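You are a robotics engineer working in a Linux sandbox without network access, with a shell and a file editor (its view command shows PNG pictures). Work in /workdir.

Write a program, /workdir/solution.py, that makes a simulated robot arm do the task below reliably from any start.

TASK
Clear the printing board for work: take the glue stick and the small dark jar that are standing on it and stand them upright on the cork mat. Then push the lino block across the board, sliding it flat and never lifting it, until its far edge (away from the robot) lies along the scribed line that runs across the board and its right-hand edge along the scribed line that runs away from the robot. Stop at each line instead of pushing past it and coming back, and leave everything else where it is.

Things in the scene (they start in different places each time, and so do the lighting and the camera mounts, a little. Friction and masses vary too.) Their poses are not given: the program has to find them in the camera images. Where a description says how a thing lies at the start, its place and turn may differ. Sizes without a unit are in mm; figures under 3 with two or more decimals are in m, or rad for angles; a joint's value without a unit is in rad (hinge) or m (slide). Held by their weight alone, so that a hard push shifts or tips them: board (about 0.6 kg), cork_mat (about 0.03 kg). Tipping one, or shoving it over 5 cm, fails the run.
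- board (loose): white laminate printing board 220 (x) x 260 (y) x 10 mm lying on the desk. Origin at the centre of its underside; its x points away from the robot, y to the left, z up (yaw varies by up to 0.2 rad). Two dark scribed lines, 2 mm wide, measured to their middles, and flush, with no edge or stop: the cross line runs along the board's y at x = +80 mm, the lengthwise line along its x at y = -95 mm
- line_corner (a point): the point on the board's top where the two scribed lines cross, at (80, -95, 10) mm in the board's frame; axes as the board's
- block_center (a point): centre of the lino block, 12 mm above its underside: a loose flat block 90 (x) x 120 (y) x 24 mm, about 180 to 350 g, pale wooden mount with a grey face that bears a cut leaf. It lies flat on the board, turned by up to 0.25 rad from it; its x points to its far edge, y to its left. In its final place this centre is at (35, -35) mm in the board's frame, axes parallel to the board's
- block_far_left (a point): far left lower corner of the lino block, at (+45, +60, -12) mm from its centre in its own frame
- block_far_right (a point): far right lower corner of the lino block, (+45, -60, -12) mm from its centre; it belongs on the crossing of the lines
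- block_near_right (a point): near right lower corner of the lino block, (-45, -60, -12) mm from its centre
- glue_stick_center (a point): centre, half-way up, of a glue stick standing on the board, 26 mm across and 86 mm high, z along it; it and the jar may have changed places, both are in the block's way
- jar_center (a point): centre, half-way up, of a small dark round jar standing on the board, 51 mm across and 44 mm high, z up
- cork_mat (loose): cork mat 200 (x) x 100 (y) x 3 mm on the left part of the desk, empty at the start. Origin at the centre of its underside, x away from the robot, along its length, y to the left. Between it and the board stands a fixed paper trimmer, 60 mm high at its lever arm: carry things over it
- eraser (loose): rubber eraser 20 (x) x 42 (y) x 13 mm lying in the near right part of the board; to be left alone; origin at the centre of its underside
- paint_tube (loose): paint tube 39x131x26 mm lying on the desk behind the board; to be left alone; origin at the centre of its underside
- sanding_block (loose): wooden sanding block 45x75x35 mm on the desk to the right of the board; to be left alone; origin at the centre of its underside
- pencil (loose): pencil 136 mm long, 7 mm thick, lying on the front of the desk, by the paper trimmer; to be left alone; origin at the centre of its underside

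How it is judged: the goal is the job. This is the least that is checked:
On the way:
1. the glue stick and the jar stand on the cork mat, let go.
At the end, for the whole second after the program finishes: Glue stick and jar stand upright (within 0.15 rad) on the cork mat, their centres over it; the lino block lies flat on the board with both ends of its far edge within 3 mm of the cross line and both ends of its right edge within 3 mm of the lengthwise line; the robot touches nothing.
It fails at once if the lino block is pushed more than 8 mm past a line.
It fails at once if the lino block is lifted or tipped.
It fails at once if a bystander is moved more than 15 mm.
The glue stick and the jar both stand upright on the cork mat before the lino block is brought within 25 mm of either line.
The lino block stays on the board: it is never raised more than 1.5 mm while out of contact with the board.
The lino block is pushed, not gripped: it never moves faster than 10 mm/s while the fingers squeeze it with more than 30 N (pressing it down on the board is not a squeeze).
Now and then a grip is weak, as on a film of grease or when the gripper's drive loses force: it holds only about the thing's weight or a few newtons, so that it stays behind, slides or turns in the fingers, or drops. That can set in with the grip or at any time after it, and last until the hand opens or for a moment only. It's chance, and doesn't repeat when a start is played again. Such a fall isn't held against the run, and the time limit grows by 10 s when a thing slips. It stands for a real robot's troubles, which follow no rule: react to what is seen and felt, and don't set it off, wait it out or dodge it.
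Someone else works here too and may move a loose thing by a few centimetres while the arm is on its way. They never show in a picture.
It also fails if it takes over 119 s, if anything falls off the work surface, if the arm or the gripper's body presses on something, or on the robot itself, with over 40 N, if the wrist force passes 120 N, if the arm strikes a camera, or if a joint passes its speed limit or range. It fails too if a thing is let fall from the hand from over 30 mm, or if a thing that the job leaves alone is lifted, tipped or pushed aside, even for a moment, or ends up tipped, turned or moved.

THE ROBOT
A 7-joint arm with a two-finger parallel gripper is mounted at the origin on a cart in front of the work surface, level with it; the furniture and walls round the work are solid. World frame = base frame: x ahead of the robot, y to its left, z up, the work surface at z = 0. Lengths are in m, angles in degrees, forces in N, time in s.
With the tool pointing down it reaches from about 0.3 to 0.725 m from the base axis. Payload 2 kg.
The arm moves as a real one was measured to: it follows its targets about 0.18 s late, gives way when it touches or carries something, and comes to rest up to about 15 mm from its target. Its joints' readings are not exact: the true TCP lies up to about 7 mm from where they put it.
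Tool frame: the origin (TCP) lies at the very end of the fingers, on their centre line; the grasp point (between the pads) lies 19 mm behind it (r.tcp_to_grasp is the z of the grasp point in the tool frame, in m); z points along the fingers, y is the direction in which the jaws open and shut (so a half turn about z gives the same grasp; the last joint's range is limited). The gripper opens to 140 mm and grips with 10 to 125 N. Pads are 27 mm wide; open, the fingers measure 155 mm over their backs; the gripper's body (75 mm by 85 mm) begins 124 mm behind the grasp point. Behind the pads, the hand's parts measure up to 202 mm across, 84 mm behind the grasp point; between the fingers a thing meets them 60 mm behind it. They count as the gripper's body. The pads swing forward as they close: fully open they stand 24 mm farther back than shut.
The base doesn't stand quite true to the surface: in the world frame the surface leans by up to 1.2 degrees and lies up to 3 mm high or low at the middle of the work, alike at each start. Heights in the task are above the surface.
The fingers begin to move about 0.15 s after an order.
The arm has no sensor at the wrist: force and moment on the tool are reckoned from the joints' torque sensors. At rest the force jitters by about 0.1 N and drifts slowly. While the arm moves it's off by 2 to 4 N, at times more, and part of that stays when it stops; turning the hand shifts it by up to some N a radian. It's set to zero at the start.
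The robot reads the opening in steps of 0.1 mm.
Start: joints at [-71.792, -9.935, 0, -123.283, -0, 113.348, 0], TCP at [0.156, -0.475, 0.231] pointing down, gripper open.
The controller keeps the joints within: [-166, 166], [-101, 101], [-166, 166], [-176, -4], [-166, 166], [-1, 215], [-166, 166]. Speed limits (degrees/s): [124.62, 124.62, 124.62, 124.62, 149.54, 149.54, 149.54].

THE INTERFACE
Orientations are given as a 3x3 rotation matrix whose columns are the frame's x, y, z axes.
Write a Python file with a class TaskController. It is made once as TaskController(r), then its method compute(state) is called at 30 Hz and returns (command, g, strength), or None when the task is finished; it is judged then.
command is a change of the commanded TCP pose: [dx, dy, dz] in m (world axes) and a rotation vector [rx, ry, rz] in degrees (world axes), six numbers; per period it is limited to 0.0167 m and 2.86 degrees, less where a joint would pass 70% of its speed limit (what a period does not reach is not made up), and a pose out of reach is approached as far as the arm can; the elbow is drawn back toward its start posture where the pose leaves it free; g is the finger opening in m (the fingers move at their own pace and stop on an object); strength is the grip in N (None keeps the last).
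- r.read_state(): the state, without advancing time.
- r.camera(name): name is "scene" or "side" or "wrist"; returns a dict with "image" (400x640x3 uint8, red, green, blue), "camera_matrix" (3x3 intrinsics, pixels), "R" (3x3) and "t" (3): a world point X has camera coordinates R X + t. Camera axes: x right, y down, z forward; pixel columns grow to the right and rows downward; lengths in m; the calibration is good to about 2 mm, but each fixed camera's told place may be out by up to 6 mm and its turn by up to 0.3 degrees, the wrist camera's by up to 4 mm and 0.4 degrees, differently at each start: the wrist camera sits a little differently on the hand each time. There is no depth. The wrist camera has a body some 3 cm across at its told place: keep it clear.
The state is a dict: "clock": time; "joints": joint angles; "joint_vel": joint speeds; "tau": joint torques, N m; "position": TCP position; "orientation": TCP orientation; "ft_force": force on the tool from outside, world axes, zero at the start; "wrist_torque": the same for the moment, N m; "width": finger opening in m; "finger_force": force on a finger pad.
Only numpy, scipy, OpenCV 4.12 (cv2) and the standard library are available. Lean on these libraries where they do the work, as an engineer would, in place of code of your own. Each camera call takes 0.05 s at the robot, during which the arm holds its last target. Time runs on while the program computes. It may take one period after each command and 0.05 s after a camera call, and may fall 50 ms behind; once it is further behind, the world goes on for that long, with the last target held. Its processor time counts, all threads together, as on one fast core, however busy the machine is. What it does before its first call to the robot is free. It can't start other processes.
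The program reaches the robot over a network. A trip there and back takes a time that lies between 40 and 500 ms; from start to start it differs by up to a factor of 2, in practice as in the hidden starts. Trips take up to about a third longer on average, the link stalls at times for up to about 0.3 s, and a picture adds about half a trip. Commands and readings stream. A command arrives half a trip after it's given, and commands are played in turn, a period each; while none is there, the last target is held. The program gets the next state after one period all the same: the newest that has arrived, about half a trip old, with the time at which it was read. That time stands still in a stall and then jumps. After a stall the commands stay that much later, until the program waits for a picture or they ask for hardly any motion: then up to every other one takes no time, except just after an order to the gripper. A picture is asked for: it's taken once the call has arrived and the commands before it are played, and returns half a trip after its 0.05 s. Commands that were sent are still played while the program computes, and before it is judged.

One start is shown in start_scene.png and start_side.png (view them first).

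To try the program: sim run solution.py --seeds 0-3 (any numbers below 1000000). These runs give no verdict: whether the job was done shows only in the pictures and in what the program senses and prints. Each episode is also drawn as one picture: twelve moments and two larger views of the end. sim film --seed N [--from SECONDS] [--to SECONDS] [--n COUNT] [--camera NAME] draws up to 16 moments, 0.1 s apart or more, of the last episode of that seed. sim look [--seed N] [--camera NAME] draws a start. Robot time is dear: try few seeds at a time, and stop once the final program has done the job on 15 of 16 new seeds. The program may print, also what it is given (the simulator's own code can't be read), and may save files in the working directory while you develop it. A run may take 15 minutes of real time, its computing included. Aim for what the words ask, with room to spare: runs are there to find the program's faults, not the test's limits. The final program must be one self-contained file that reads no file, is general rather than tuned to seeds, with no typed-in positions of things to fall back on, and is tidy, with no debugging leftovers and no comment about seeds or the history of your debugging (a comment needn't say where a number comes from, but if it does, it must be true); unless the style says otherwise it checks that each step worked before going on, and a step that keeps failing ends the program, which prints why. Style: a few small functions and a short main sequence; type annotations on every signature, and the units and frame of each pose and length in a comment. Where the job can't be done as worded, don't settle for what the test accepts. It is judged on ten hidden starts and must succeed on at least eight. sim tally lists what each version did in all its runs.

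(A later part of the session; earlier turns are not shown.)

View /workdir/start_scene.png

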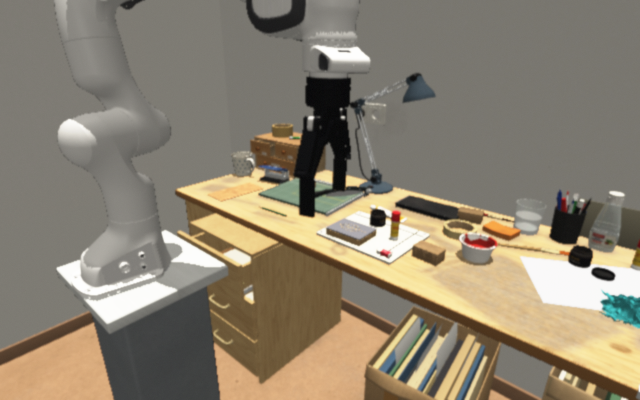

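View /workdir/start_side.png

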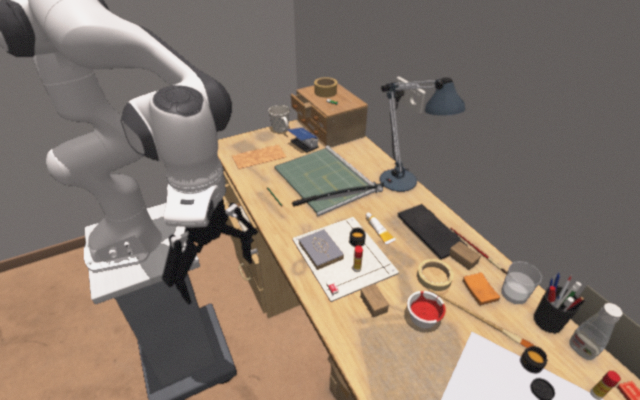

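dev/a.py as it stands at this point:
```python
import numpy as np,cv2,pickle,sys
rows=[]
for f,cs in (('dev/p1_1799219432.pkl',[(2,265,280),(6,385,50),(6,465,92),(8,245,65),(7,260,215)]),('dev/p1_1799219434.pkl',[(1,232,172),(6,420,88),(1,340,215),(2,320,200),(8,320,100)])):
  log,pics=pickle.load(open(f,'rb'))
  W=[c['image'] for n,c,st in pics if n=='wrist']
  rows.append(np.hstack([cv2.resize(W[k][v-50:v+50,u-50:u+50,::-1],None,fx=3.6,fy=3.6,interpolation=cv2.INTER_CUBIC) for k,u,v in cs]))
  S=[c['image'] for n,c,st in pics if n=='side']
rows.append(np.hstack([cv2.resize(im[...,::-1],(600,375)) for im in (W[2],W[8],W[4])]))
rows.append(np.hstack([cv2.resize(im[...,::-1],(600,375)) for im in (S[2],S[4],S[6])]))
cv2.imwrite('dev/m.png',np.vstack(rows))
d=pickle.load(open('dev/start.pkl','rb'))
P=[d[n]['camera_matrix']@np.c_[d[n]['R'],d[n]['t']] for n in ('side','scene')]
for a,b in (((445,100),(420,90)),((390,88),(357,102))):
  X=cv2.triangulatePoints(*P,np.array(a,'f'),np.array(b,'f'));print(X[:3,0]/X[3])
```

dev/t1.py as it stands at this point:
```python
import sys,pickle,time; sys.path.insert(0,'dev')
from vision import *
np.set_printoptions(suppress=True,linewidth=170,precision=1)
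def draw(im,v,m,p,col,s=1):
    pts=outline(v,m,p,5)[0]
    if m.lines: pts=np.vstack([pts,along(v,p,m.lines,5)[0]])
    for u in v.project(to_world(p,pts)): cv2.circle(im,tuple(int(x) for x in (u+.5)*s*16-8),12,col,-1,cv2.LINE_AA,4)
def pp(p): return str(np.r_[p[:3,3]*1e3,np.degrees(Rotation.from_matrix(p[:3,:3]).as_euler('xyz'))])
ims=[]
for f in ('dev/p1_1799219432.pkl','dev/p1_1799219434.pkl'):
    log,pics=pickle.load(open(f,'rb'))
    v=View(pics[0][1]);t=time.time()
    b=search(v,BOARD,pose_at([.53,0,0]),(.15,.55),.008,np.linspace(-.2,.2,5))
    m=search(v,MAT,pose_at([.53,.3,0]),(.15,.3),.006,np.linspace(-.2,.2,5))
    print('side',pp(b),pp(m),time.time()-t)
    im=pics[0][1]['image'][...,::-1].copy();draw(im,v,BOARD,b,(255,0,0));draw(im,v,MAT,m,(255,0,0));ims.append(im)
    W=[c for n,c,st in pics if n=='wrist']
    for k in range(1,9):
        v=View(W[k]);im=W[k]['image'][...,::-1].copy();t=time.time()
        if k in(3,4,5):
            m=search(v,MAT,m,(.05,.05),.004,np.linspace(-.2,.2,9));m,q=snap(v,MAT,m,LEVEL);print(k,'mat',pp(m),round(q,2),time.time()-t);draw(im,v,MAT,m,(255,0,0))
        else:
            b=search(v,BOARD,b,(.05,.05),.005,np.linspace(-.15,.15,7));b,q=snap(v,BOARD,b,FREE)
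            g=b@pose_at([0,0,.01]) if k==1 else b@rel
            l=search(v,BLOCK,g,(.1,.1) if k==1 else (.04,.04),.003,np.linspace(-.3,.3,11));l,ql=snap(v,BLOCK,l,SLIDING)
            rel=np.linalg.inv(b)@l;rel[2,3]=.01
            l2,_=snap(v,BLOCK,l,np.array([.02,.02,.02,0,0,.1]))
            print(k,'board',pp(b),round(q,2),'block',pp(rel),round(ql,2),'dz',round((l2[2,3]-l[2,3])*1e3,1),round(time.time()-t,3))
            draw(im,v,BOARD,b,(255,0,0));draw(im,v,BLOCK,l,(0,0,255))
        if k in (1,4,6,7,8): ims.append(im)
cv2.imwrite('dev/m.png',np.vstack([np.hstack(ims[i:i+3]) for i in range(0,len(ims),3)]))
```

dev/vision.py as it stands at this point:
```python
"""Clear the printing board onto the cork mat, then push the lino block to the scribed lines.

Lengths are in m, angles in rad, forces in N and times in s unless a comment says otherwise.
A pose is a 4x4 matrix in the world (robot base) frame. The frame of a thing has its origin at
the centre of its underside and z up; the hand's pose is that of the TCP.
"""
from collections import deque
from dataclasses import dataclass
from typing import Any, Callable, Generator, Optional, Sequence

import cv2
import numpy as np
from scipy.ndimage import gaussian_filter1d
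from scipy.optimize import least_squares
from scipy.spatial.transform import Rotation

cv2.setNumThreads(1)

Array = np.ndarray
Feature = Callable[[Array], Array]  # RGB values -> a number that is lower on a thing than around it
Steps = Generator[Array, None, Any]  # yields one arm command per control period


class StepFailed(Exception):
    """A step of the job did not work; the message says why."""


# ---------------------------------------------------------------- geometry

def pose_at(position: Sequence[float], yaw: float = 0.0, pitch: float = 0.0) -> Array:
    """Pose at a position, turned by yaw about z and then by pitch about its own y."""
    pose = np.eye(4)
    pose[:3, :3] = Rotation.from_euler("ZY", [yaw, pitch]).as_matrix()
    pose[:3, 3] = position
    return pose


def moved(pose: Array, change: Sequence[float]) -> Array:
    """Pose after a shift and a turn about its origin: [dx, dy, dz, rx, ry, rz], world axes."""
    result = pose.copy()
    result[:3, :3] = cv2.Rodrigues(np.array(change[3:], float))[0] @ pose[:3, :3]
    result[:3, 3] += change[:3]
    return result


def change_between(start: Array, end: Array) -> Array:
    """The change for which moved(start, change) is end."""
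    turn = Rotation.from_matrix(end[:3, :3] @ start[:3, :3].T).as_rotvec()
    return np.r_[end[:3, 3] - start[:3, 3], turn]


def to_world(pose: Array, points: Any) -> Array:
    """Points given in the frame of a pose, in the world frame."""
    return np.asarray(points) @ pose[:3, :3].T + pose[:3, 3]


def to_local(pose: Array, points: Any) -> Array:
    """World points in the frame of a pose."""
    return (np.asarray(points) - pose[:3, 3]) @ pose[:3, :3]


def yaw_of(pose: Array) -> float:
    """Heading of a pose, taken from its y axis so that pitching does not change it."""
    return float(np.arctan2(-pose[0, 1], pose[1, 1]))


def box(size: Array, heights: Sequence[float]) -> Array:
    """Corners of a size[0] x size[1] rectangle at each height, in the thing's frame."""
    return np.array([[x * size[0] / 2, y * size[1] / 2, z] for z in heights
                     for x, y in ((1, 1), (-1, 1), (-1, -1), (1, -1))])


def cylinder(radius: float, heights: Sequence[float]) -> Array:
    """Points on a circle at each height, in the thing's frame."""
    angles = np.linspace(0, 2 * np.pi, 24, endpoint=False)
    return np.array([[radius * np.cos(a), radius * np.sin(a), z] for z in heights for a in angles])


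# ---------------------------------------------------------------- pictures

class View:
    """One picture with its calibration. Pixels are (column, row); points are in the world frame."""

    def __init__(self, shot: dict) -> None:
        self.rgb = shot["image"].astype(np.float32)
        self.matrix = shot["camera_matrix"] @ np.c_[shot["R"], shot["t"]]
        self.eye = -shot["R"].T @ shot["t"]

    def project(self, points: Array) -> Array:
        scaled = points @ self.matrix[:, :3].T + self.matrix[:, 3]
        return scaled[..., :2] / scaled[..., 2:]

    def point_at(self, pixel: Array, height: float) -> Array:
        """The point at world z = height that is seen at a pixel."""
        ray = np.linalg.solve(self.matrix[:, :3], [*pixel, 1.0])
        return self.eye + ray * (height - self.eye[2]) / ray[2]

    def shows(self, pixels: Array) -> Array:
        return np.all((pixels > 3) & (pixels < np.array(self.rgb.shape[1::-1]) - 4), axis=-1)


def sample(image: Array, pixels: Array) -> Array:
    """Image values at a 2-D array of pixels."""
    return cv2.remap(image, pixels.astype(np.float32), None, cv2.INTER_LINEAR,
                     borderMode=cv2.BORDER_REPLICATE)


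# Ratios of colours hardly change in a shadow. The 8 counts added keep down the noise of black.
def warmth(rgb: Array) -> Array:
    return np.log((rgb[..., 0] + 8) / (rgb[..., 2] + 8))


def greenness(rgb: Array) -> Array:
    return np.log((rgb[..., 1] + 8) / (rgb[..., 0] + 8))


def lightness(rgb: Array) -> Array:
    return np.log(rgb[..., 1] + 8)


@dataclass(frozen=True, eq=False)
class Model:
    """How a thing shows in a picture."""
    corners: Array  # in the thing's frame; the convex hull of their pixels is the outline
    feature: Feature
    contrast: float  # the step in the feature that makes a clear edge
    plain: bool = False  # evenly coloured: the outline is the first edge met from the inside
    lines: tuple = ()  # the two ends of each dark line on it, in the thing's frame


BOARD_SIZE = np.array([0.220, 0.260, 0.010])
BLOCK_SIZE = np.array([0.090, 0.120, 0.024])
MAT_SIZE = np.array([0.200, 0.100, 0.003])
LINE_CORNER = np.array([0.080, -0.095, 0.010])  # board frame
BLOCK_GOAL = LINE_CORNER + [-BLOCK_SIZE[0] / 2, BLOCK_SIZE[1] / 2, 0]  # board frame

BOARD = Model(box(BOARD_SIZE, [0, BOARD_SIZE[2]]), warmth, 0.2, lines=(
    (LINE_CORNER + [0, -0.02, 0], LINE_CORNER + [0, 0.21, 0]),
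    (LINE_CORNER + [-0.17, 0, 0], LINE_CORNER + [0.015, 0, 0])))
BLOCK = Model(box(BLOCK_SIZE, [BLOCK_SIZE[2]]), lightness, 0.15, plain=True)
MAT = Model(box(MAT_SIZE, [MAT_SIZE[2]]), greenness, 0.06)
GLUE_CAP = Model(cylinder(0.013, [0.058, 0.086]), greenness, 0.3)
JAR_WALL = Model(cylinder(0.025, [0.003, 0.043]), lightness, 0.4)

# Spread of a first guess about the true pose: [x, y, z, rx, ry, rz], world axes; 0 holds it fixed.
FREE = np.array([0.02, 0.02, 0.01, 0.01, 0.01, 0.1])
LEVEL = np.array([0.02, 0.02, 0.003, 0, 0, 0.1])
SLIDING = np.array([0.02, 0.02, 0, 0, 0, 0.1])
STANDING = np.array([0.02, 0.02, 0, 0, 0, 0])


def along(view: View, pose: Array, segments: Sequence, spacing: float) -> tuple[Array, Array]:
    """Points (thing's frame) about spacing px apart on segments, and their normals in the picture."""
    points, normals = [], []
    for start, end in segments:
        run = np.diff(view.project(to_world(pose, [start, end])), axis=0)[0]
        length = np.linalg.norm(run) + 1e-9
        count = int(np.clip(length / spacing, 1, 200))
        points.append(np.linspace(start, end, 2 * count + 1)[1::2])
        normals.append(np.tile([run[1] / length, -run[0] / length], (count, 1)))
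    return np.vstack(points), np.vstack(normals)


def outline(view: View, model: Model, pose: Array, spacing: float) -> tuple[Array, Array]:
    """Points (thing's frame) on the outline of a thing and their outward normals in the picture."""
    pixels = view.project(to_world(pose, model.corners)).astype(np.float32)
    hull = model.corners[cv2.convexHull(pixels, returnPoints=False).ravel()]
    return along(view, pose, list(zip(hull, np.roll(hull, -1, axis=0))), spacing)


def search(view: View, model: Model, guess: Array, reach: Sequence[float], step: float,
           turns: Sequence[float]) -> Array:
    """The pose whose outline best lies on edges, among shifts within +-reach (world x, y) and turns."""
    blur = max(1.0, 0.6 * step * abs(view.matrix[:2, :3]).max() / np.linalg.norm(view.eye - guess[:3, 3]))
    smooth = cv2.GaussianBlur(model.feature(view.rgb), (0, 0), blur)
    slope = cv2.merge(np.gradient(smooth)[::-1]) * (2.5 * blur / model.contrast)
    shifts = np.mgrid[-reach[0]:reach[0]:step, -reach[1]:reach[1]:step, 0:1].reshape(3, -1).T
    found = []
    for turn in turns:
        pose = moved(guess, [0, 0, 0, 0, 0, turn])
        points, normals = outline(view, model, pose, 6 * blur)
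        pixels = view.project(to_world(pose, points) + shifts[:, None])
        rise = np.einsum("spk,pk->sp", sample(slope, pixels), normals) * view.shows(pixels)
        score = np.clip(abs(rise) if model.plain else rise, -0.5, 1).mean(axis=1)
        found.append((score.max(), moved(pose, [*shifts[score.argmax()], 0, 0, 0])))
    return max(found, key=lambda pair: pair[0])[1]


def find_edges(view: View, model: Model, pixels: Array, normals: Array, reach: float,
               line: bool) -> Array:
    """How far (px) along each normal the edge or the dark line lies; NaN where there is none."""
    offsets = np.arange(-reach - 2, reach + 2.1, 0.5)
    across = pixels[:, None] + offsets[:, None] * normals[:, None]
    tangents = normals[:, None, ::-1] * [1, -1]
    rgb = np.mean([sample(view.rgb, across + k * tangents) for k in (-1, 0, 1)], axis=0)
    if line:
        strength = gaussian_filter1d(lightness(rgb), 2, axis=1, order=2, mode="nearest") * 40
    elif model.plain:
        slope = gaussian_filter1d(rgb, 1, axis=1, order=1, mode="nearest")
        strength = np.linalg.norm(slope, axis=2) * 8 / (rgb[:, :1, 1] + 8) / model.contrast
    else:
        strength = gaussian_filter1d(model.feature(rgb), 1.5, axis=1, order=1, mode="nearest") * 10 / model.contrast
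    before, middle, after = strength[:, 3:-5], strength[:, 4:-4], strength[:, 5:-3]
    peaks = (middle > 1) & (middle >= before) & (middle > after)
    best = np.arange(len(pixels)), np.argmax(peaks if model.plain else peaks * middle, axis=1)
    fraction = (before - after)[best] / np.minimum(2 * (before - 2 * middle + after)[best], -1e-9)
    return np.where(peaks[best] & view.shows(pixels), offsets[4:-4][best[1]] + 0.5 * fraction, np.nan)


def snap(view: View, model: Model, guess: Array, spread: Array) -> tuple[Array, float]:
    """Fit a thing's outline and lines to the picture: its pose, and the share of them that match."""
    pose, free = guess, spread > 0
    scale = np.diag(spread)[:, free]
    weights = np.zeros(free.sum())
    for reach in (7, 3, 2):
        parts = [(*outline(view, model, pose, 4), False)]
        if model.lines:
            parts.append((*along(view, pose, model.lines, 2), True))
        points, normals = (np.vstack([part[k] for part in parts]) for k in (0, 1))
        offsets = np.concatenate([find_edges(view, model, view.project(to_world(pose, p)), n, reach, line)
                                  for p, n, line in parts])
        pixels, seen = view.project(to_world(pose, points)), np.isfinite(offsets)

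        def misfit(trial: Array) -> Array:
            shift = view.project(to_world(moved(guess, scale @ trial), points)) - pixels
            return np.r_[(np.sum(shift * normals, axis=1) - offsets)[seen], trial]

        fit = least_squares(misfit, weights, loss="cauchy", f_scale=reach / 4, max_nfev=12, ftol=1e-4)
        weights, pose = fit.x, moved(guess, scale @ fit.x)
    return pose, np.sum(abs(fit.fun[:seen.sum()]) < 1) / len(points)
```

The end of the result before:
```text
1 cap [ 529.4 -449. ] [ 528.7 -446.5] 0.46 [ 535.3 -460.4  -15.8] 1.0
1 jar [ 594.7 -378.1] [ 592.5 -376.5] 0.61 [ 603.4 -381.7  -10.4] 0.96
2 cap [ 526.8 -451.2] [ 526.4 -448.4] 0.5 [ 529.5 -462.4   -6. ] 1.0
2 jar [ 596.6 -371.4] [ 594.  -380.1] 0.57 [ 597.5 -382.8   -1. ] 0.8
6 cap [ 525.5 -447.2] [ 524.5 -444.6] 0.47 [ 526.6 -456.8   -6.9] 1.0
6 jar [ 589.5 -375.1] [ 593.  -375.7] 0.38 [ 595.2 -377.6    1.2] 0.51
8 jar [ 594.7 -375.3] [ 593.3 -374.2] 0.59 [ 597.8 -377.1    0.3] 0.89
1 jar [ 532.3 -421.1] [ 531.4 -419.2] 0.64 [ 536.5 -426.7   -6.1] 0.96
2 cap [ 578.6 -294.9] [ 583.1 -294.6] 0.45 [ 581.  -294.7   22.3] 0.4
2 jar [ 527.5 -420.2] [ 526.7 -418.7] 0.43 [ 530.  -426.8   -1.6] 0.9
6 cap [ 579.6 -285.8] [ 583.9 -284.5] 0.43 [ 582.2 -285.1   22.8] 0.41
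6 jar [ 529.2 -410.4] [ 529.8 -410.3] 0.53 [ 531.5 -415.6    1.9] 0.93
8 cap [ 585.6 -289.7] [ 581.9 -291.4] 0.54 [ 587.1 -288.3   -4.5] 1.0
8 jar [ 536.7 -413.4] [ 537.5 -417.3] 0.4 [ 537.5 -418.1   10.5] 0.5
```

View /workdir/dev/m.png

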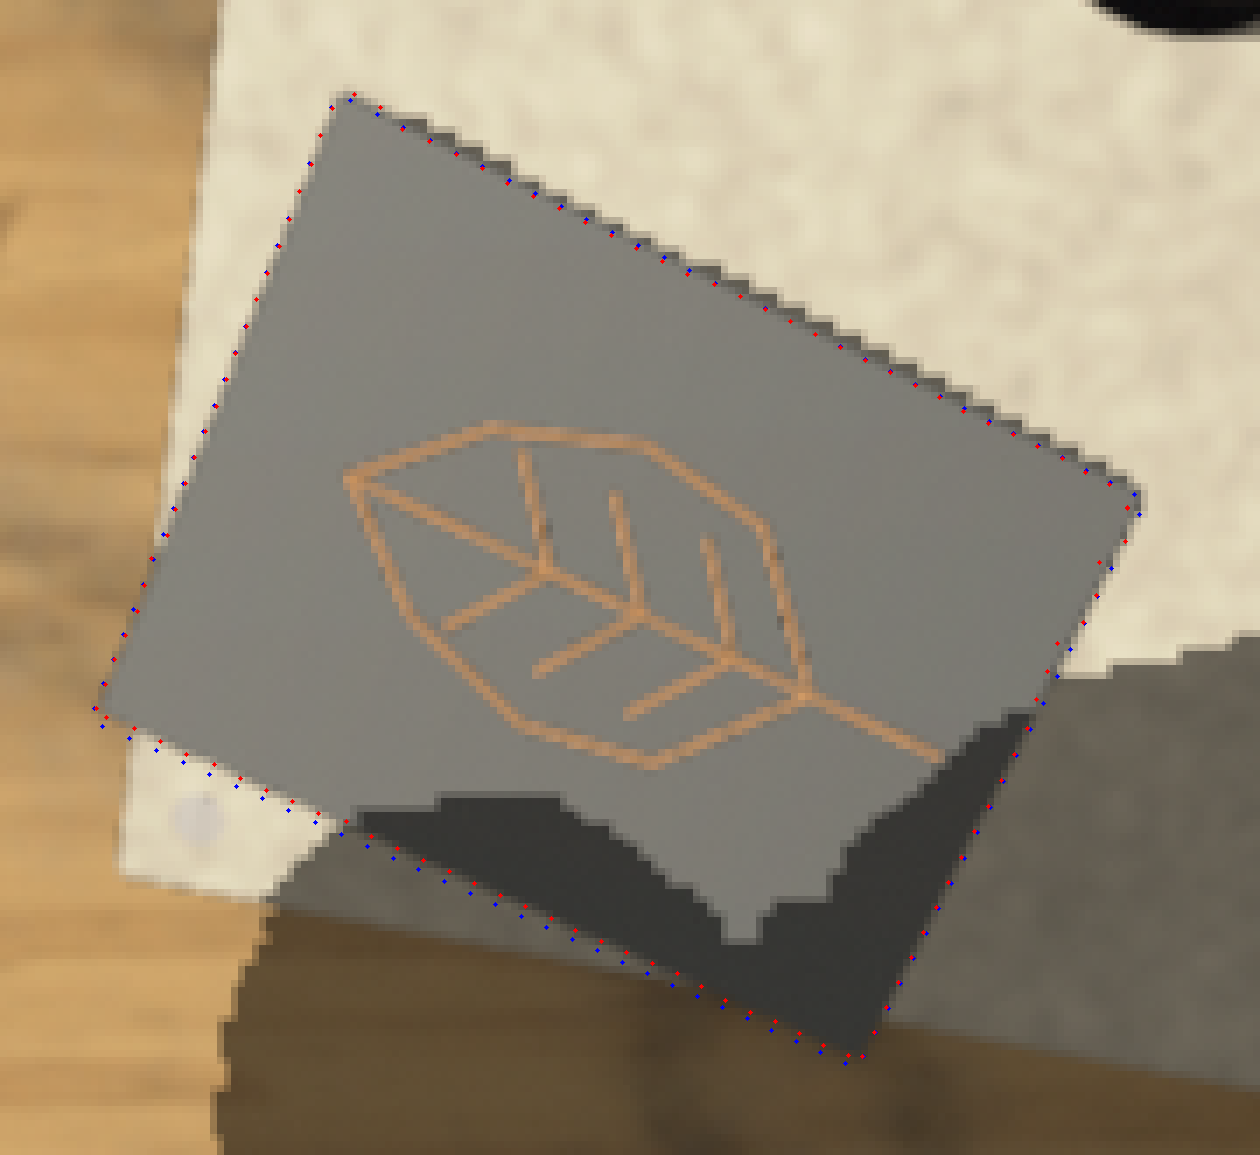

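```bash
cd /workdir; cat > dev/t3.py <<'E'
exec(open('dev/t1.py').read().split('ims=[]')[0])
def blobs(mask,least):
    n,_,st,c=cv2.connectedComponentsWithStats(mask.astype('u1'));return [c[i] for i in range(1,n) if st[i,4]>least]
data={'cap':[],'jar':[]}
for si,(f,b,tru) in enumerate((('dev/p1_1799219432.pkl',pose_at([.534,-.369,.005],-.172),{'cap':(.529,-.455),'jar':(.595,-.378)}),('dev/p1_1799219434.pkl',pose_at([.536,-.335,.005],.2),{'cap':(.584,-.29),'jar':(.533,-.42)}))):
    log,pics=pickle.load(open(f,'rb'));W=[c for n,c,st in pics if n=='wrist']
    for k in (1,2,6,8):
        v=View(W[k]);g=greenness(v.rgb);w=warmth(v.rgb);B,_=snap(v,BOARD,b,FREE)
        for nm,M,mask,h in (('cap',GLUE_CAP,g<-.6,.072),('jar',JAR_WALL,(w>np.median(w)+.35)&(g>-.6),.035)):
            for c in blobs(mask,80):
                P=v.point_at(c,.015+h)-[0,0,h]
                if np.linalg.norm(P[:2]-tru[nm])>.02: continue
                p,q=snap(v,M,pose_at(P),np.array([.02,.02,.02,0,0,0]))
                if q>.75:
                    pt,n=outline(v,M,p,2);u=v.project(to_world(p,pt));o=find_edges(v,M,u,n,2,False);ok=np.isfinite(o)
                    data[nm].append((si,v,B,(u+n*o[:,None])[ok],to_local(B,P)[:2]))
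for nm,x0 in (('cap',[.013,.013,.058,.086]),('jar',[.025,.025,.003,.043])):
    D=data[nm];print(nm,[d[0] for d in D])
    def res(x):
        out=[]
        for si,v,B,e,_ in D:
            c=np.vstack([cylinder(x[0],[x[2]]),cylinder(x[1],[x[3]])])+[*x[4+2*si:6+2*si],.01]
            h=cv2.convexHull(v.project(to_world(B,c)).astype('f'))
            out+=[cv2.pointPolygonTest(h,(float(a),float(b)),True) for a,b in e]
        return np.array(out)
    s=[[d[4] for d in D if d[0]==i][0] for i in (0,1)]
    r=least_squares(res,np.r_[x0,s[0],s[1]],diff_step=1e-2,loss='soft_l1',f_scale=.5,x_scale=.001);print(r.x*1e3,r.fun.std())
E
python3 dev/t3.py
```

```text
cap [0, 0, 0]
Traceback (most recent call last):
  File "/workdir/dev/t3.py", line 26, in <module>
    s=[[d[4] for d in D if d[0]==i][0] for i in (0,1)]
       ~~~~~~~~~~~~~~~~~~~~~~~~~~~~^^^
IndexError: list index out of range
```

```bash
cd /workdir; sed -i 's/for i in (0,1)\]$/if any(d[0]==i for d in D) else np.ones(2)*.01 for i in (0,1)]/; s/>.02: continue/>.025: continue/' dev/t3.py; sed -i 's/s=\[\[d\[4\] for d in D if d\[0\]==i\]\[0\] if/s=[[d[4] for d in D if d[0]==i][0] if/' dev/t3.py; sed -i 's/p,q=snap(v,M,pose_at(P),np.array(\[.02,.02,.02,0,0,0\]))/p,q=snap(v,M,pose_at(v.point_at(c,h-.002)-[0,0,h]),np.array([.02,.02,.02,0,0,0]))/' dev/t3.py; python3 dev/t3.py
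```

```text
cap [0, 0, 0, 1]
[ 12.3  12.2  60.8  84.5   9.3 -78.4  51.2  32. ] 0.34965635607559825
jar [0, 0, 1, 1, 1]
[ 24.9  24.8   5.4  35.8  61.4   1.2 -19.9 -81.6] 0.3956334417709214
```

```bash
cd /workdir; python3 - <<'E'
s=open('dev/vision.py').read()
s=s.replace('''GLUE_CAP = Model(cylinder(0.013, [0.058, 0.086]), greenness, 0.3)
JAR_WALL = Model(cylinder(0.025, [0.003, 0.043]), lightness, 0.4)
''','''GLUE_CAP = Model(cylinder(0.0123, [0.061, 0.085]), greenness, 0.3)
JAR_WALL = Model(np.vstack([cylinder(0.025, [0.005, 0.035]), cylinder(0.0215, [0.044])]), lightness, 0.4)
''')
s=s.replace('''        self.eye = -shot["R"].T @ shot["t"]
''','''        self.eye = -shot["R"].T @ shot["t"]
        self.camera = pose_at(self.eye)
        self.camera[:3, :3] = shot["R"].T
''')
s+='''

def locate(view: View, model: Model, guess: Array, spread: Array, reach: float = 0.05,
           turn: float = 0.2) -> tuple[Array, float]:
    """Search for a flat thing within +-reach and +-turn of a guess, then fit it as snap does."""
    turns = np.linspace(-turn, turn, 2 * round(turn / 0.06) + 1)
    return snap(view, model, search(view, model, guess, (reach, reach), 0.004, turns), spread)


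def red_mask(rgb: Array) -> Array:
    return greenness(rgb) < -0.6


def ochre_mask(rgb: Array) -> Array:
    warm = warmth(rgb)
    return (warm > np.percentile(warm[::8, ::8], 75) + 0.25) & ~red_mask(rgb)


@dataclass(frozen=True, eq=False)
class Item:
    """A round thing that is to be stood on the mat. Heights are above its underside."""
    name: str
    radius: float
    height: float
    model: Model
    mark: Callable[[Array], Array]  # picks out the pixels of its coloured part
    mark_height: float
    grip_height: float  # of the TCP
    slot: float  # its place on the mat, along the mat's x


GLUE = Item("glue stick", 0.013, 0.086, GLUE_CAP, red_mask, 0.073, 0.040, -0.045)
JAR = Item("jar", 0.0255, 0.044, JAR_WALL, ochre_mask, 0.035, 0.018, 0.045)


def marks(view: View, item: Item) -> Array:
    """Centres (px) of the patches that have the colour of an item's mark."""
    _, _, stats, centres = cv2.connectedComponentsWithStats(item.mark(view.rgb).astype(np.uint8))
    return centres[1:][stats[1:, cv2.CC_STAT_AREA] > 80]


def find_standing(view: View, item: Item, near: Array, reach: float) -> Optional[Array]:
    """Pose of an item standing within reach of a point and at its height, or None."""
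    found = []
    for pixel in marks(view, item):
        foot = view.point_at(pixel, near[2] + item.mark_height) - [0, 0, item.mark_height]
        if np.linalg.norm(foot - near) < reach:
            found.append(snap(view, item.model, pose_at(foot), STANDING))
    pose, match = max(found, key=lambda pair: pair[1], default=(None, 0))
    print("   find", item.name, [(np.round(p[:3, 3] * 1e3, 1), round(q, 2)) for p, q in found])  # DEV
    return pose if match > 0.45 else None


# ---------------------------------------------------------------- arm

PERIOD = 1 / 30
TOOL_DOWN = np.diag([1.0, -1.0, -1.0, 1.0])
TURN_SPEED = 1.35  # rad/s
TRAVEL_SPEED, NEAR_SPEED, PUSH_SPEED, TOUCH_SPEED = 0.40, 0.12, 0.04, 0.015  # m/s
FULLY_OPEN = 0.140
GRIP_FORCE = 40.0


def hand_pose(goal: Array) -> Array:
    """TCP pose for a goal [x, y, z, yaw, pitch]; at pitch 0 the fingers point down.

    The yaw is the heading of the tool's x and is not wrapped: it tells how far the last joint
    is wound. The wrist camera sits on the tool's -x side.
    """
    return pose_at(goal[:3], goal[3], goal[4]) @ TOOL_DOWN


class Arm:
    """Moves the hand along goals and trims away the offset at which the arm follows them."""

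    def __init__(self, robot: Any) -> None:
        self.robot = robot
        self.state = robot.read_state()
        self.sent = self.pose()
        self.goal = np.r_[self.sent[:3, 3], yaw_of(self.sent @ TOOL_DOWN), 0]
        self.trim = np.zeros(6)
        self.recent = deque([self.sent], maxlen=40)  # the goals that the arm may still be following
        self.opening = FULLY_OPEN
        self.mount = np.linalg.inv(View(robot.camera("wrist")).camera) @ self.sent

    def pose(self) -> Array:
        """The measured TCP pose."""
        pose = pose_at(self.state["position"])
        pose[:3, :3] = self.state["orientation"]
        return pose

    def command(self) -> Array:
        """The next command: [dx, dy, dz] in m and a rotation vector in degrees, world axes."""
        self.recent.append(hand_pose(self.goal))
        if np.abs(self.state["joint_vel"]).max() > 25:
            self.trim *= 0.95
        else:
            pose, recent = self.pose(), np.array(self.recent)
            distance = np.sum(((recent - pose) * [0.07, 0.07, 0.07, 1]) ** 2, axis=(1, 2))
            self.trim += 0.9 * PERIOD * change_between(pose, recent[distance.argmin()])
            self.trim = np.clip(self.trim, [-0.02] * 3 + [-0.07] * 3, [0.02] * 3 + [0.07] * 3)
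        change = change_between(self.sent, moved(self.recent[-1], self.trim))
        change /= max(1, np.linalg.norm(change[:3]) / 0.0165, np.linalg.norm(change[3:]) / 0.049)
        self.sent = moved(self.sent, change)
        return np.r_[change[:3], np.degrees(change[3:])]

    def wait(self, seconds: float) -> Steps:
        for _ in range(round(seconds / PERIOD)):
            yield self.command()

    def move(self, position: Array, yaw: Optional[float] = None, pitch: Optional[float] = None,
             speed: float = TRAVEL_SPEED, stop: Optional[Callable[[], bool]] = None) -> Steps:
        """Move the goal in a straight line. Returns True if stop() ended the move."""
        start = self.goal
        run = np.r_[position, start[3] if yaw is None else yaw, start[4] if pitch is None else pitch] - start
        seconds = max(np.linalg.norm(run[:3]) / speed, np.linalg.norm(run[3:]) / TURN_SPEED)
        pace = np.convolve(np.ones(int(seconds / PERIOD) + 1), np.hanning(10 + round(30 * speed))[1:-1])
        for share in np.cumsum(pace) / pace.sum():
            if stop and stop():
                return True
            self.goal = start + share * run
            yield self.command()
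        return False

    def rise(self, height: float, speed: float = NEAR_SPEED) -> Steps:
        """Go straight up to a world z."""
        if height > self.goal[2] + 0.003:
            yield from self.move(np.r_[self.goal[:2], height], speed=speed)

    def lower(self, position: Array, speed: float, limit: float) -> Steps:
        """Go down to a position; stay where the upward force has grown by limit, and return True then."""
        before = self.state["ft_force"][2]

        def pressed() -> bool:
            return self.state["ft_force"][2] - before > limit

        if (yield from self.move(position, speed=speed, stop=pressed)) or pressed():
            self.goal = np.r_[self.goal[:2], self.state["position"][2], self.goal[3:]]
            return True
        return False

    def set_jaws(self, opening: float) -> Steps:
        """Order an opening and wait until the fingers have reached it or press on something."""
        closing, self.opening = opening < self.opening, opening
        for _ in range(60):
            yield self.command()
            if abs(self.state["width"] - opening) < 0.002 or closing and self.state["finger_force"] > GRIP_FORCE / 2:
                break

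    def look(self, pause: float = 0.3) -> Steps:
        """Let the arm come to rest; returns a wrist picture and the TCP pose at that moment."""
        yield from self.wait(pause)
        view = View(self.robot.camera("wrist"))
        return view, view.camera @ self.mount

    def adopt(self, hand: Array) -> None:
        """Take the x, y and yaw at which the hand rests as the goal, leaving the command as it is."""
        offset = change_between(hand_pose(self.goal), hand)
        self.goal = self.goal + [offset[0], offset[1], 0, offset[5], 0]
        self.trim = change_between(hand_pose(self.goal), self.sent)
        self.recent.clear()
        self.recent.append(hand_pose(self.goal))


# ---------------------------------------------------------------- the job

SURVEY_OFFSET = np.array([0.02, 0, 0.22])  # TCP from a point that is to be seen from above, at yaw 0
CARRY_HEIGHT = 0.085  # underside of a carried thing above the desk, to clear the trimmer
PAD_HALF_WIDTH = 0.0135
FORWARD, RIGHTWARD = 0.0, -np.pi / 2  # headings of the two pushes in the board's frame
ON_LINE = 0.0007  # a push ends this near to its line
ACCEPTED = 0.002  # largest distance of a block corner from its line at the end
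ATTEMPTS = 4


@dataclass
class Desk:
    """The latest known poses of the things."""
    board: Array
    mat: Array
    block: Array  # in the board's frame
    items: dict
    contact: float = PAD_HALF_WIDTH + 0.007  # from the TCP to a pushed face; shrinks to what is seen


def first_look(robot: Any) -> Desk:
    """Rough poses of the board and the mat, searched for over the arm's reach in the side picture."""
    view, turns = View(robot.camera("side")), np.linspace(-0.2, 0.2, 5)
    board = search(view, BOARD, pose_at([0.52, 0, 0]), (0.2, 0.6), 0.008, turns)
    mat = search(view, MAT, pose_at([0.52, 0.3, 0]), (0.2, 0.3), 0.006, turns)
    return Desk(board, mat, pose_at([0, 0, BOARD_SIZE[2]]), {})


def see_board(view: View, desk: Desk, reach: float) -> bool:
    """Update the board, and the block within +-reach of where it was; False if either is not seen."""
    board, match = snap(view, BOARD, desk.board, FREE)
    if match < 0.4:
        board, match = max((board, match), locate(view, BOARD, desk.board, FREE), key=lambda pair: pair[1])
    block, block_match = locate(view, BLOCK, board @ pose_at(desk.block[:3, 3]), SLIDING, reach, 0.3)
    block = np.linalg.inv(board) @ block
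    print("   board", dev_pose(board), round(match, 2), "block", dev_pose(block), round(block_match, 2))  # DEV
    if match < 0.2 or block_match < 0.45:
        return False
    desk.board, desk.block = board, pose_at([*block[:2, 3], BOARD_SIZE[2]], yaw_of(block))
    return True


def see_mat(view: View, desk: Desk) -> bool:
    """Update the mat; False if it is not seen."""
    mat, match = locate(view, MAT, desk.mat, LEVEL, 0.06)
    print("   mat", dev_pose(mat), round(match, 2))  # DEV
    if match > 0.4:
        desk.mat = mat
    return match > 0.4


def survey_board(arm: Arm, desk: Desk, wanted: Sequence[Item]) -> Steps:
    """Look at the board from above and find it, the block and the wanted items."""
    for attempt in range(ATTEMPTS):
        yield from arm.move(desk.board[:3, 3] + SURVEY_OFFSET + [0.01 * attempt, 0, 0], 0, 0)
        view, _ = yield from arm.look()
        if see_board(view, desk, 0.1):
            top = to_world(desk.board, [0, 0, BOARD_SIZE[2]])
            found = {item: find_standing(view, item, top, 0.17) for item in wanted}
            if all(pose is not None for pose in found.values()):
                desk.items.update(found)
                return
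    raise StepFailed("cannot find the board with the block, the glue stick and the jar on it")


def grasp_yaw(desk: Desk, item: Item, opening: float) -> float:
    """The hand's yaw at which the open fingers have most room, preferring little turning."""
    finger_corners = np.array([[x, side * (opening / 2 + depth), 0] for side in (-1, 1)
                               for x in (-PAD_HALF_WIDTH, 0, PAD_HALF_WIDTH) for depth in (0, 0.015)])

    def merit(yaw: float) -> float:
        points = to_world(pose_at(desk.items[item][:3, 3], yaw), finger_corners)
        beyond_block = abs(to_local(desk.board @ desk.block, points)) - BLOCK_SIZE / 2
        beyond_board = abs(to_local(desk.board, points)) - BOARD_SIZE / 2
        room = [0.02, beyond_block[:, :2].max(axis=1).min(), max(0.015 - beyond_board[:, :2].max(), 0)]
        room += [np.linalg.norm((points - pose[:3, 3])[:, :2], axis=1).min() - other.radius
                 for other, pose in desk.items.items() if other is not item]
        return min(room) - 0.005 * abs(yaw)

    return max(np.radians(np.arange(-100, 81, 10)), key=merit)


def straddle(arm: Arm, desk: Desk, item: Item) -> Steps:
    """Bring the open fingers down on either side of a standing item; False if it is not there."""
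    arm.opening = 2 * item.radius + 0.034
    for _ in range(ATTEMPTS):
        foot = desk.items[item][:3, 3]
        yield from arm.rise(foot[2] + item.height + 0.03)
        yield from arm.move(foot + [0, 0, item.height + 0.03], grasp_yaw(desk, item, arm.opening), 0)
        view, _ = yield from arm.look(0.5)
        seen = find_standing(view, item, foot, 0.08)
        if seen is None:
            return False
        desk.items[item] = seen
        if np.linalg.norm(seen[:3, 3] - foot) > 0.015:
            see_board(view, desk, 0.05)
            continue
        foot = seen[:3, 3]
        yield from arm.move(np.r_[foot[:2], arm.goal[2] - 0.01], speed=NEAR_SPEED)
        if (yield from arm.lower(foot + [0, 0, item.grip_height], NEAR_SPEED / 2, 10)):
            continue
        view, hand = yield from arm.look(0.4)
        seen = find_standing(view, item, foot, 0.02)
        if seen is None:
            continue
        desk.items[item] = seen
        miss = np.r_[(seen - hand)[:2, 3], 0]
        print("   miss", to_local(hand, seen[:3, 3]) * 1e3)  # DEV
        if np.linalg.norm(miss) < 0.012:
            if np.linalg.norm(miss) > 0.002:
                arm.adopt(hand)
                yield from arm.move(arm.goal[:3] + miss, speed=NEAR_SPEED)
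            return True
    return False


def holds(arm: Arm, item: Item) -> bool:
    """Whether the fingers stand as far apart as the item is wide."""
    return abs(arm.state["width"] - 2 * item.radius) < 0.007


def mark_shift(view: View, hand: Array, item: Item, held: Array) -> float:
    """How far (px) an item's mark is from where it would show if held at held (tool frame)."""
    expected = view.project(to_world(hand @ held, [0, 0, item.mark_height]))
    print("   shift", [np.round(m - expected, 1) for m in marks(view, item) if np.linalg.norm(m - expected) < 60])  # DEV
    return min(np.linalg.norm(marks(view, item) - expected, axis=1), default=np.inf)


def set_down(arm: Arm, desk: Desk, item: Item, held: Array, spot: Array, slipped: bool) -> Steps:
    """Lower a held item onto a spot until it is felt to stand, let go and lift the hand clear."""
    down = spot - hand_pose(arm.goal)[:3, :3] @ held[:3, 3]
    yield from arm.move(np.r_[down[:2], arm.goal[2]], speed=2 * NEAR_SPEED)
    touched = yield from arm.lower(down + [0, 0, 0.008], NEAR_SPEED / (4 if slipped else 1), 6)
    if not touched:
        yield from arm.wait(0.3)
        touched = yield from arm.lower(down - [0, 0, 0.022], TOUCH_SPEED, 4)
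    print("   touched", touched, (arm.state["position"] - down) * 1e3, arm.state["clock"])  # DEV
    yield from arm.wait(0.3)
    yield from arm.set_jaws(2 * item.radius + 0.034)
    desk.items[item] = pose_at(spot)
    yield from arm.rise(spot[2] + GLUE.height + 0.03)


def carry(arm: Arm, desk: Desk, item: Item) -> Steps:
    """Grip the straddled item and stand it on the mat, unless it slips."""
    yield from arm.set_jaws(0)
    yield from arm.wait(0.1)
    foot = desk.items[item][:3, 3]
    held = np.linalg.inv(arm.pose()) @ desk.items[item]
    held[1, 3] = 0  # the jaws have centred it
    print("   grip", arm.state["width"], arm.state["finger_force"], arm.state["clock"])  # DEV
    height = desk.mat[2, 3] + CARRY_HEIGHT + item.grip_height
    yield from arm.rise(height)
    view, hand = yield from arm.look(0.1)
    shift = mark_shift(view, hand, item, held)
    over_mat = np.r_[to_world(desk.mat, [JAR.slot, 0, 0])[:2], height]
    yield from arm.move(over_mat, yaw_of(desk.mat), 0)
    view, hand = yield from arm.look()
    shift = mark_shift(view, hand, item, held)
    if not holds(arm, item):
        raise StepFailed("lost")
    if not see_mat(view, desk):
        raise StepFailed("cannot see the mat")
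    yield from set_down(arm, desk, item, held, to_world(desk.mat, [item.slot, 0, MAT_SIZE[2]]), shift > 10)


def move_to_mat(arm: Arm, desk: Desk, item: Item) -> Steps:
    for _ in range(ATTEMPTS):
        if (yield from straddle(arm, desk, item)):
            yield from carry(arm, desk, item)
            view, _ = yield from arm.look(0.1)
            seen = find_standing(view, item, desk.items[item][:3, 3], 0.05)
            if seen is not None:
                return
    raise StepFailed(f"cannot stand the {item.name} on the mat")


def push_frame(desk: Desk, heading: float) -> tuple[Array, Array]:
    """The frame of a push (origin at the block's final place, x along the push) and the block's centre in it."""
    frame = pose_at(BLOCK_GOAL, heading)
    return desk.board @ frame, to_local(frame, desk.block[:3, 3])


def pushing_yaw(desk: Desk, heading: float) -> float:
    """The hand's yaw that has the camera ahead of the fingers, above the block."""
    return yaw_of(desk.board) + (heading - np.pi if heading == FORWARD else heading + np.pi)


def get_behind(arm: Arm, desk: Desk, heading: float) -> Steps:
    """Lower the spread fingers just behind the block, their tips at half its height."""
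    def behind() -> Array:
        frame, centre = push_frame(desk, heading)
        rear = to_local(frame, to_world(desk.board @ desk.block, BLOCK.corners))[:, 0].min()
        return to_world(frame, [rear - PAD_HALF_WIDTH - 0.012, centre[1], 0.007])

    arm.opening = 0.58 * BLOCK_SIZE[1 if heading == FORWARD else 0]
    for _ in range(ATTEMPTS):
        start = behind()
        yield from arm.rise(start[2] + 0.06)
        yield from arm.move(start + [0, 0, 0.06], pushing_yaw(desk, heading), 0)
        view, _ = yield from arm.look(0.5)
        if not see_board(view, desk, 0.06):
            yield from survey_board(arm, desk, ())
        elif np.linalg.norm(behind() - start) < 0.02:
            yield from arm.move(behind() + [0, 0, 0.04], pushing_yaw(desk, heading), speed=NEAR_SPEED)
            if not (yield from arm.lower(behind(), NEAR_SPEED / 2, 8)):
                return
    raise StepFailed("cannot get the fingers down behind the block")


def push(arm: Arm, desk: Desk, heading: float) -> Steps:
    """Push the block up to a line in ever shorter strokes, measuring what is left after each."""
    yield from get_behind(arm, desk, heading)
    half_depth = BLOCK_SIZE[0 if heading == FORWARD else 1] / 2
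    for _ in range(8):
        view, hand = yield from arm.look(0.45)
        if not see_board(view, desk, 0.03):
            break
        frame, centre = push_frame(desk, heading)
        fingers = to_local(frame, hand[:3, 3])
        left, skew = -centre[0], yaw_of(desk.block)
        distance = centre[0] - half_depth - fingers[0]
        desk.contact = min(desk.contact, distance)
        print("  push t=%.1f left %.1f side %.1f skew %.2f dist %.1f fingers" % (arm.state["clock"], left * 1e3, centre[1] * 1e3, np.degrees(skew), distance * 1e3), fingers * 1e3, "q7", arm.state["joints"][6], arm.state["ft_force"])  # DEV
        if left < ON_LINE or abs(fingers[1] - centre[1]) > 0.015:
            break
        gap = max(distance - desk.contact - 0.001, 0)
        stroke = left * (0.72 if left > 0.005 else 0.95)
        steer = np.clip(-centre[1], -0.25 * stroke, 0.25 * stroke) if abs(centre[1]) < 0.015 else 0
        turn = -skew if gap == 0 and abs(skew) < 0.04 else 0
        arm.adopt(hand)
        end = to_world(frame, [fingers[0] + gap + stroke, fingers[1] + steer - turn * half_depth, 0.007])
        yield from arm.move(end, arm.goal[3] + turn, speed=PUSH_SPEED)
        desk.block = pose_at(to_world(pose_at(BLOCK_GOAL, heading), centre + [stroke, steer, 0]))
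    yield from arm.move(arm.goal[:3] - 0.015 * desk.board[:3, :3] @ pose_at([0, 0, 0], heading)[:3, 0], speed=NEAR_SPEED)
    yield from arm.rise(arm.goal[2] + 0.06)


def corner_errors(desk: Desk) -> tuple[Array, Array]:
    """How far past its line each end of the block's far edge, and of its right edge, lies."""
    far_left, _, near_right, far_right = to_world(desk.block, BLOCK.corners) - LINE_CORNER
    return np.array([far_left[0], far_right[0]]), -np.array([near_right[1], far_right[1]])


def align_block(arm: Arm, desk: Desk) -> Steps:
    """Push the block to the cross line, then to the lengthwise line, until both edges are seen on them."""
    for _ in range(ATTEMPTS + 2):
        far, right = corner_errors(desk)
        print("errors", far * 1e3, right * 1e3, arm.state["clock"])  # DEV
        if max(abs(far).max(), abs(right).max()) < ACCEPTED:
            return
        if far.mean() < -0.001 - 0.05 * abs(right.mean()):
            yield from push(arm, desk, FORWARD)
        elif right.mean() < -ON_LINE:
            yield from push(arm, desk, RIGHTWARD)
        else:
            break
        view, _ = yield from arm.look()
        if not see_board(view, desk, 0.06):
            yield from survey_board(arm, desk, ())
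    raise StepFailed("the block's edges do not come to lie on the lines")


def job(arm: Arm) -> Steps:
    desk = first_look(arm.robot)
    yield from survey_board(arm, desk, (GLUE, JAR))
    for item in (GLUE, JAR):
        yield from move_to_mat(arm, desk, item)
    yield from align_block(arm, desk)


def dev_pose(p):  # DEV
    return np.r_[p[:3, 3] * 1e3, np.degrees(Rotation.from_matrix(p[:3, :3]).as_euler("xyz"))].round(1)  # DEV


class TaskController:
    def __init__(self, r: Any) -> None:
        self.arm = Arm(r)
        self.steps = job(self.arm)

    def compute(self, state: dict) -> Optional[tuple[Array, float, float]]:
        self.arm.state = state
        try:
            return next(self.steps), self.arm.opening, GRIP_FORCE
        except StopIteration:
            print("Done.")
        except StepFailed as failure:
            print(f"Stopped: {failure}.")
        return None
'''
open('dev/work.py','w').write(s)
E
cat > dev/hooks.py <<'E'

import pickle as _pk, time as _tm, traceback as _tb
np.set_printoptions(suppress=True,linewidth=170,precision=1)
_Base=TaskController
class _R:
    def __init__(s,r): s.r=r; s.pics=[]; s.o=None
    def read_state(s): return s.r.read_state()
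    def camera(s,n):
        c=s.r.camera(n); s.pics.append((n,c,s.o and s.o.arm.state)); return c
class TaskController(_Base):
    def __init__(s,r):
        s.rr=_R(r); s.log=[]; super().__init__(s.rr); s.rr.o=s; s.f='/workdir/dev/rec/%d.pkl'%(_tm.time()*10%1e7); s.n=0
    def compute(s,st):
        try: c=super().compute(st)
        except Exception: print(_tb.format_exc()); c=None
        s.log.append(dict(st,goal=s.arm.goal.copy(),trim=s.arm.trim.copy(),g=s.arm.opening))
        if c is None or st['clock']>117 and not s.n:
            s.n=1;_pk.dump((s.log,s.rr.pics),open(s.f,'wb')); print('rec',s.f,st['clock'])
        return c
E
mkdir -p dev/rec; cat > dev/go.sh <<'E'
cd /workdir; cat dev/work.py $2 dev/hooks.py > dev/run.py; sim run dev/run.py --seeds $1
E
bash dev/go.sh 0
```

```text
seed 0: ran (51.22 s, 0.42 s of it while the program computed)
  peaks (forces smoothed over 0.04 s; joint_speed as a share of its limit): {'wrist_N': 82.58, 'joint_speed': 0.61}
  printed:
       board [ 534.4 -369.8    5.6   -0.4   -1.4   -9.8] 0.89 block [-52.   60.4  11.8  -0.4   0.1 -14.3] 0.96
       find glue stick [(array([ 423.4, -438.9,   15.6]), np.float64(0.23)), (array([ 528.4, -448. ,   15.6]), np.float64(1.0))]
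       find jar [(array([ 526.5, -434.6,   15.6]), np.float64(0.08)), (array([ 594.9, -378.5,   15.6]), np.float64(1.0)), (array([ 667.8, -370.7,   15.6]), np.float64(0.2))]
       find glue stick [(array([ 524.6, -447.3,   15.6]), np.float64(1.0))]
       find glue stick [(array([ 524. , -446.6,   15.6]), np.float64(0.93))]
       miss [-2.5 -2.  43.7]
       grip 0.024505 38.92353628616547 8.8417
       shift [array([1.1, 2. ])]
       shift [array([1.1, 1.1])]
       mat [504.4 322.5   0.2   0.    0.    6.5] 0.85
       touched True [ 0.4 -1.   1.7] 17.1333
       find glue stick [(array([463. , 317.1,   3.2]), np.float64(1.0))]
       find jar [(array([ 594.1, -379.1,   15.6]), np.float64(1.0)), (array([ 666.4, -373.3,   15.6]), np.float64(0.18))]
       find jar [(array([ 593.4, -378.5,   15.6]), np.float64(1.0))]
       miss [-2.9 -2.5 19.3]
       grip 0.04698 39.928814762497495 26.5917
       shift [array([ 1.7, -2. ]), array([ 7.4, 53.1])]
       shift [array([ 2.4, -4.7])]
       mat [504.5 322.   -0.2   0.    0.    6.5] 0.85
       touched True [ 4.1 -1.   9.8] 34.5083
       find jar [(array([555. , 325.7,   2.8]), np.float64(0.97))]
    errors [ -73.6 -103.2] [-108.3  -86.1] 36.5667
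       board [ 535.4 -371.4    6.    -0.1   -2.   -10. ] 0.3 block [-51.8  61.   10.   -0.5  -0.  -14.2] 0.73
       board [ 535.1 -371.2    5.9   -0.1   -2.2  -10. ] 0.29 block [-52.3  61.1  10.   -0.5  -0.  -13.7] 0.61
       board [ 535.  -371.1    5.7   -0.    -2.2  -10. ] 0.21 block [-51.8  60.8  10.   -0.5  -0.1 -14.2] 0.62
       board [ 535.  -371.1    5.7    0.    -2.2  -10. ] 0.21 block [-52.7  61.   10.   -0.5  -0.1 -14.2] 0.58
    Stopped: cannot get the fingers down behind the block.
    rec /workdir/dev/rec/2199197.pkl 49.6833
seed 0 drawn, picture: /workdir/pics/film_4_0.png
1 run
```

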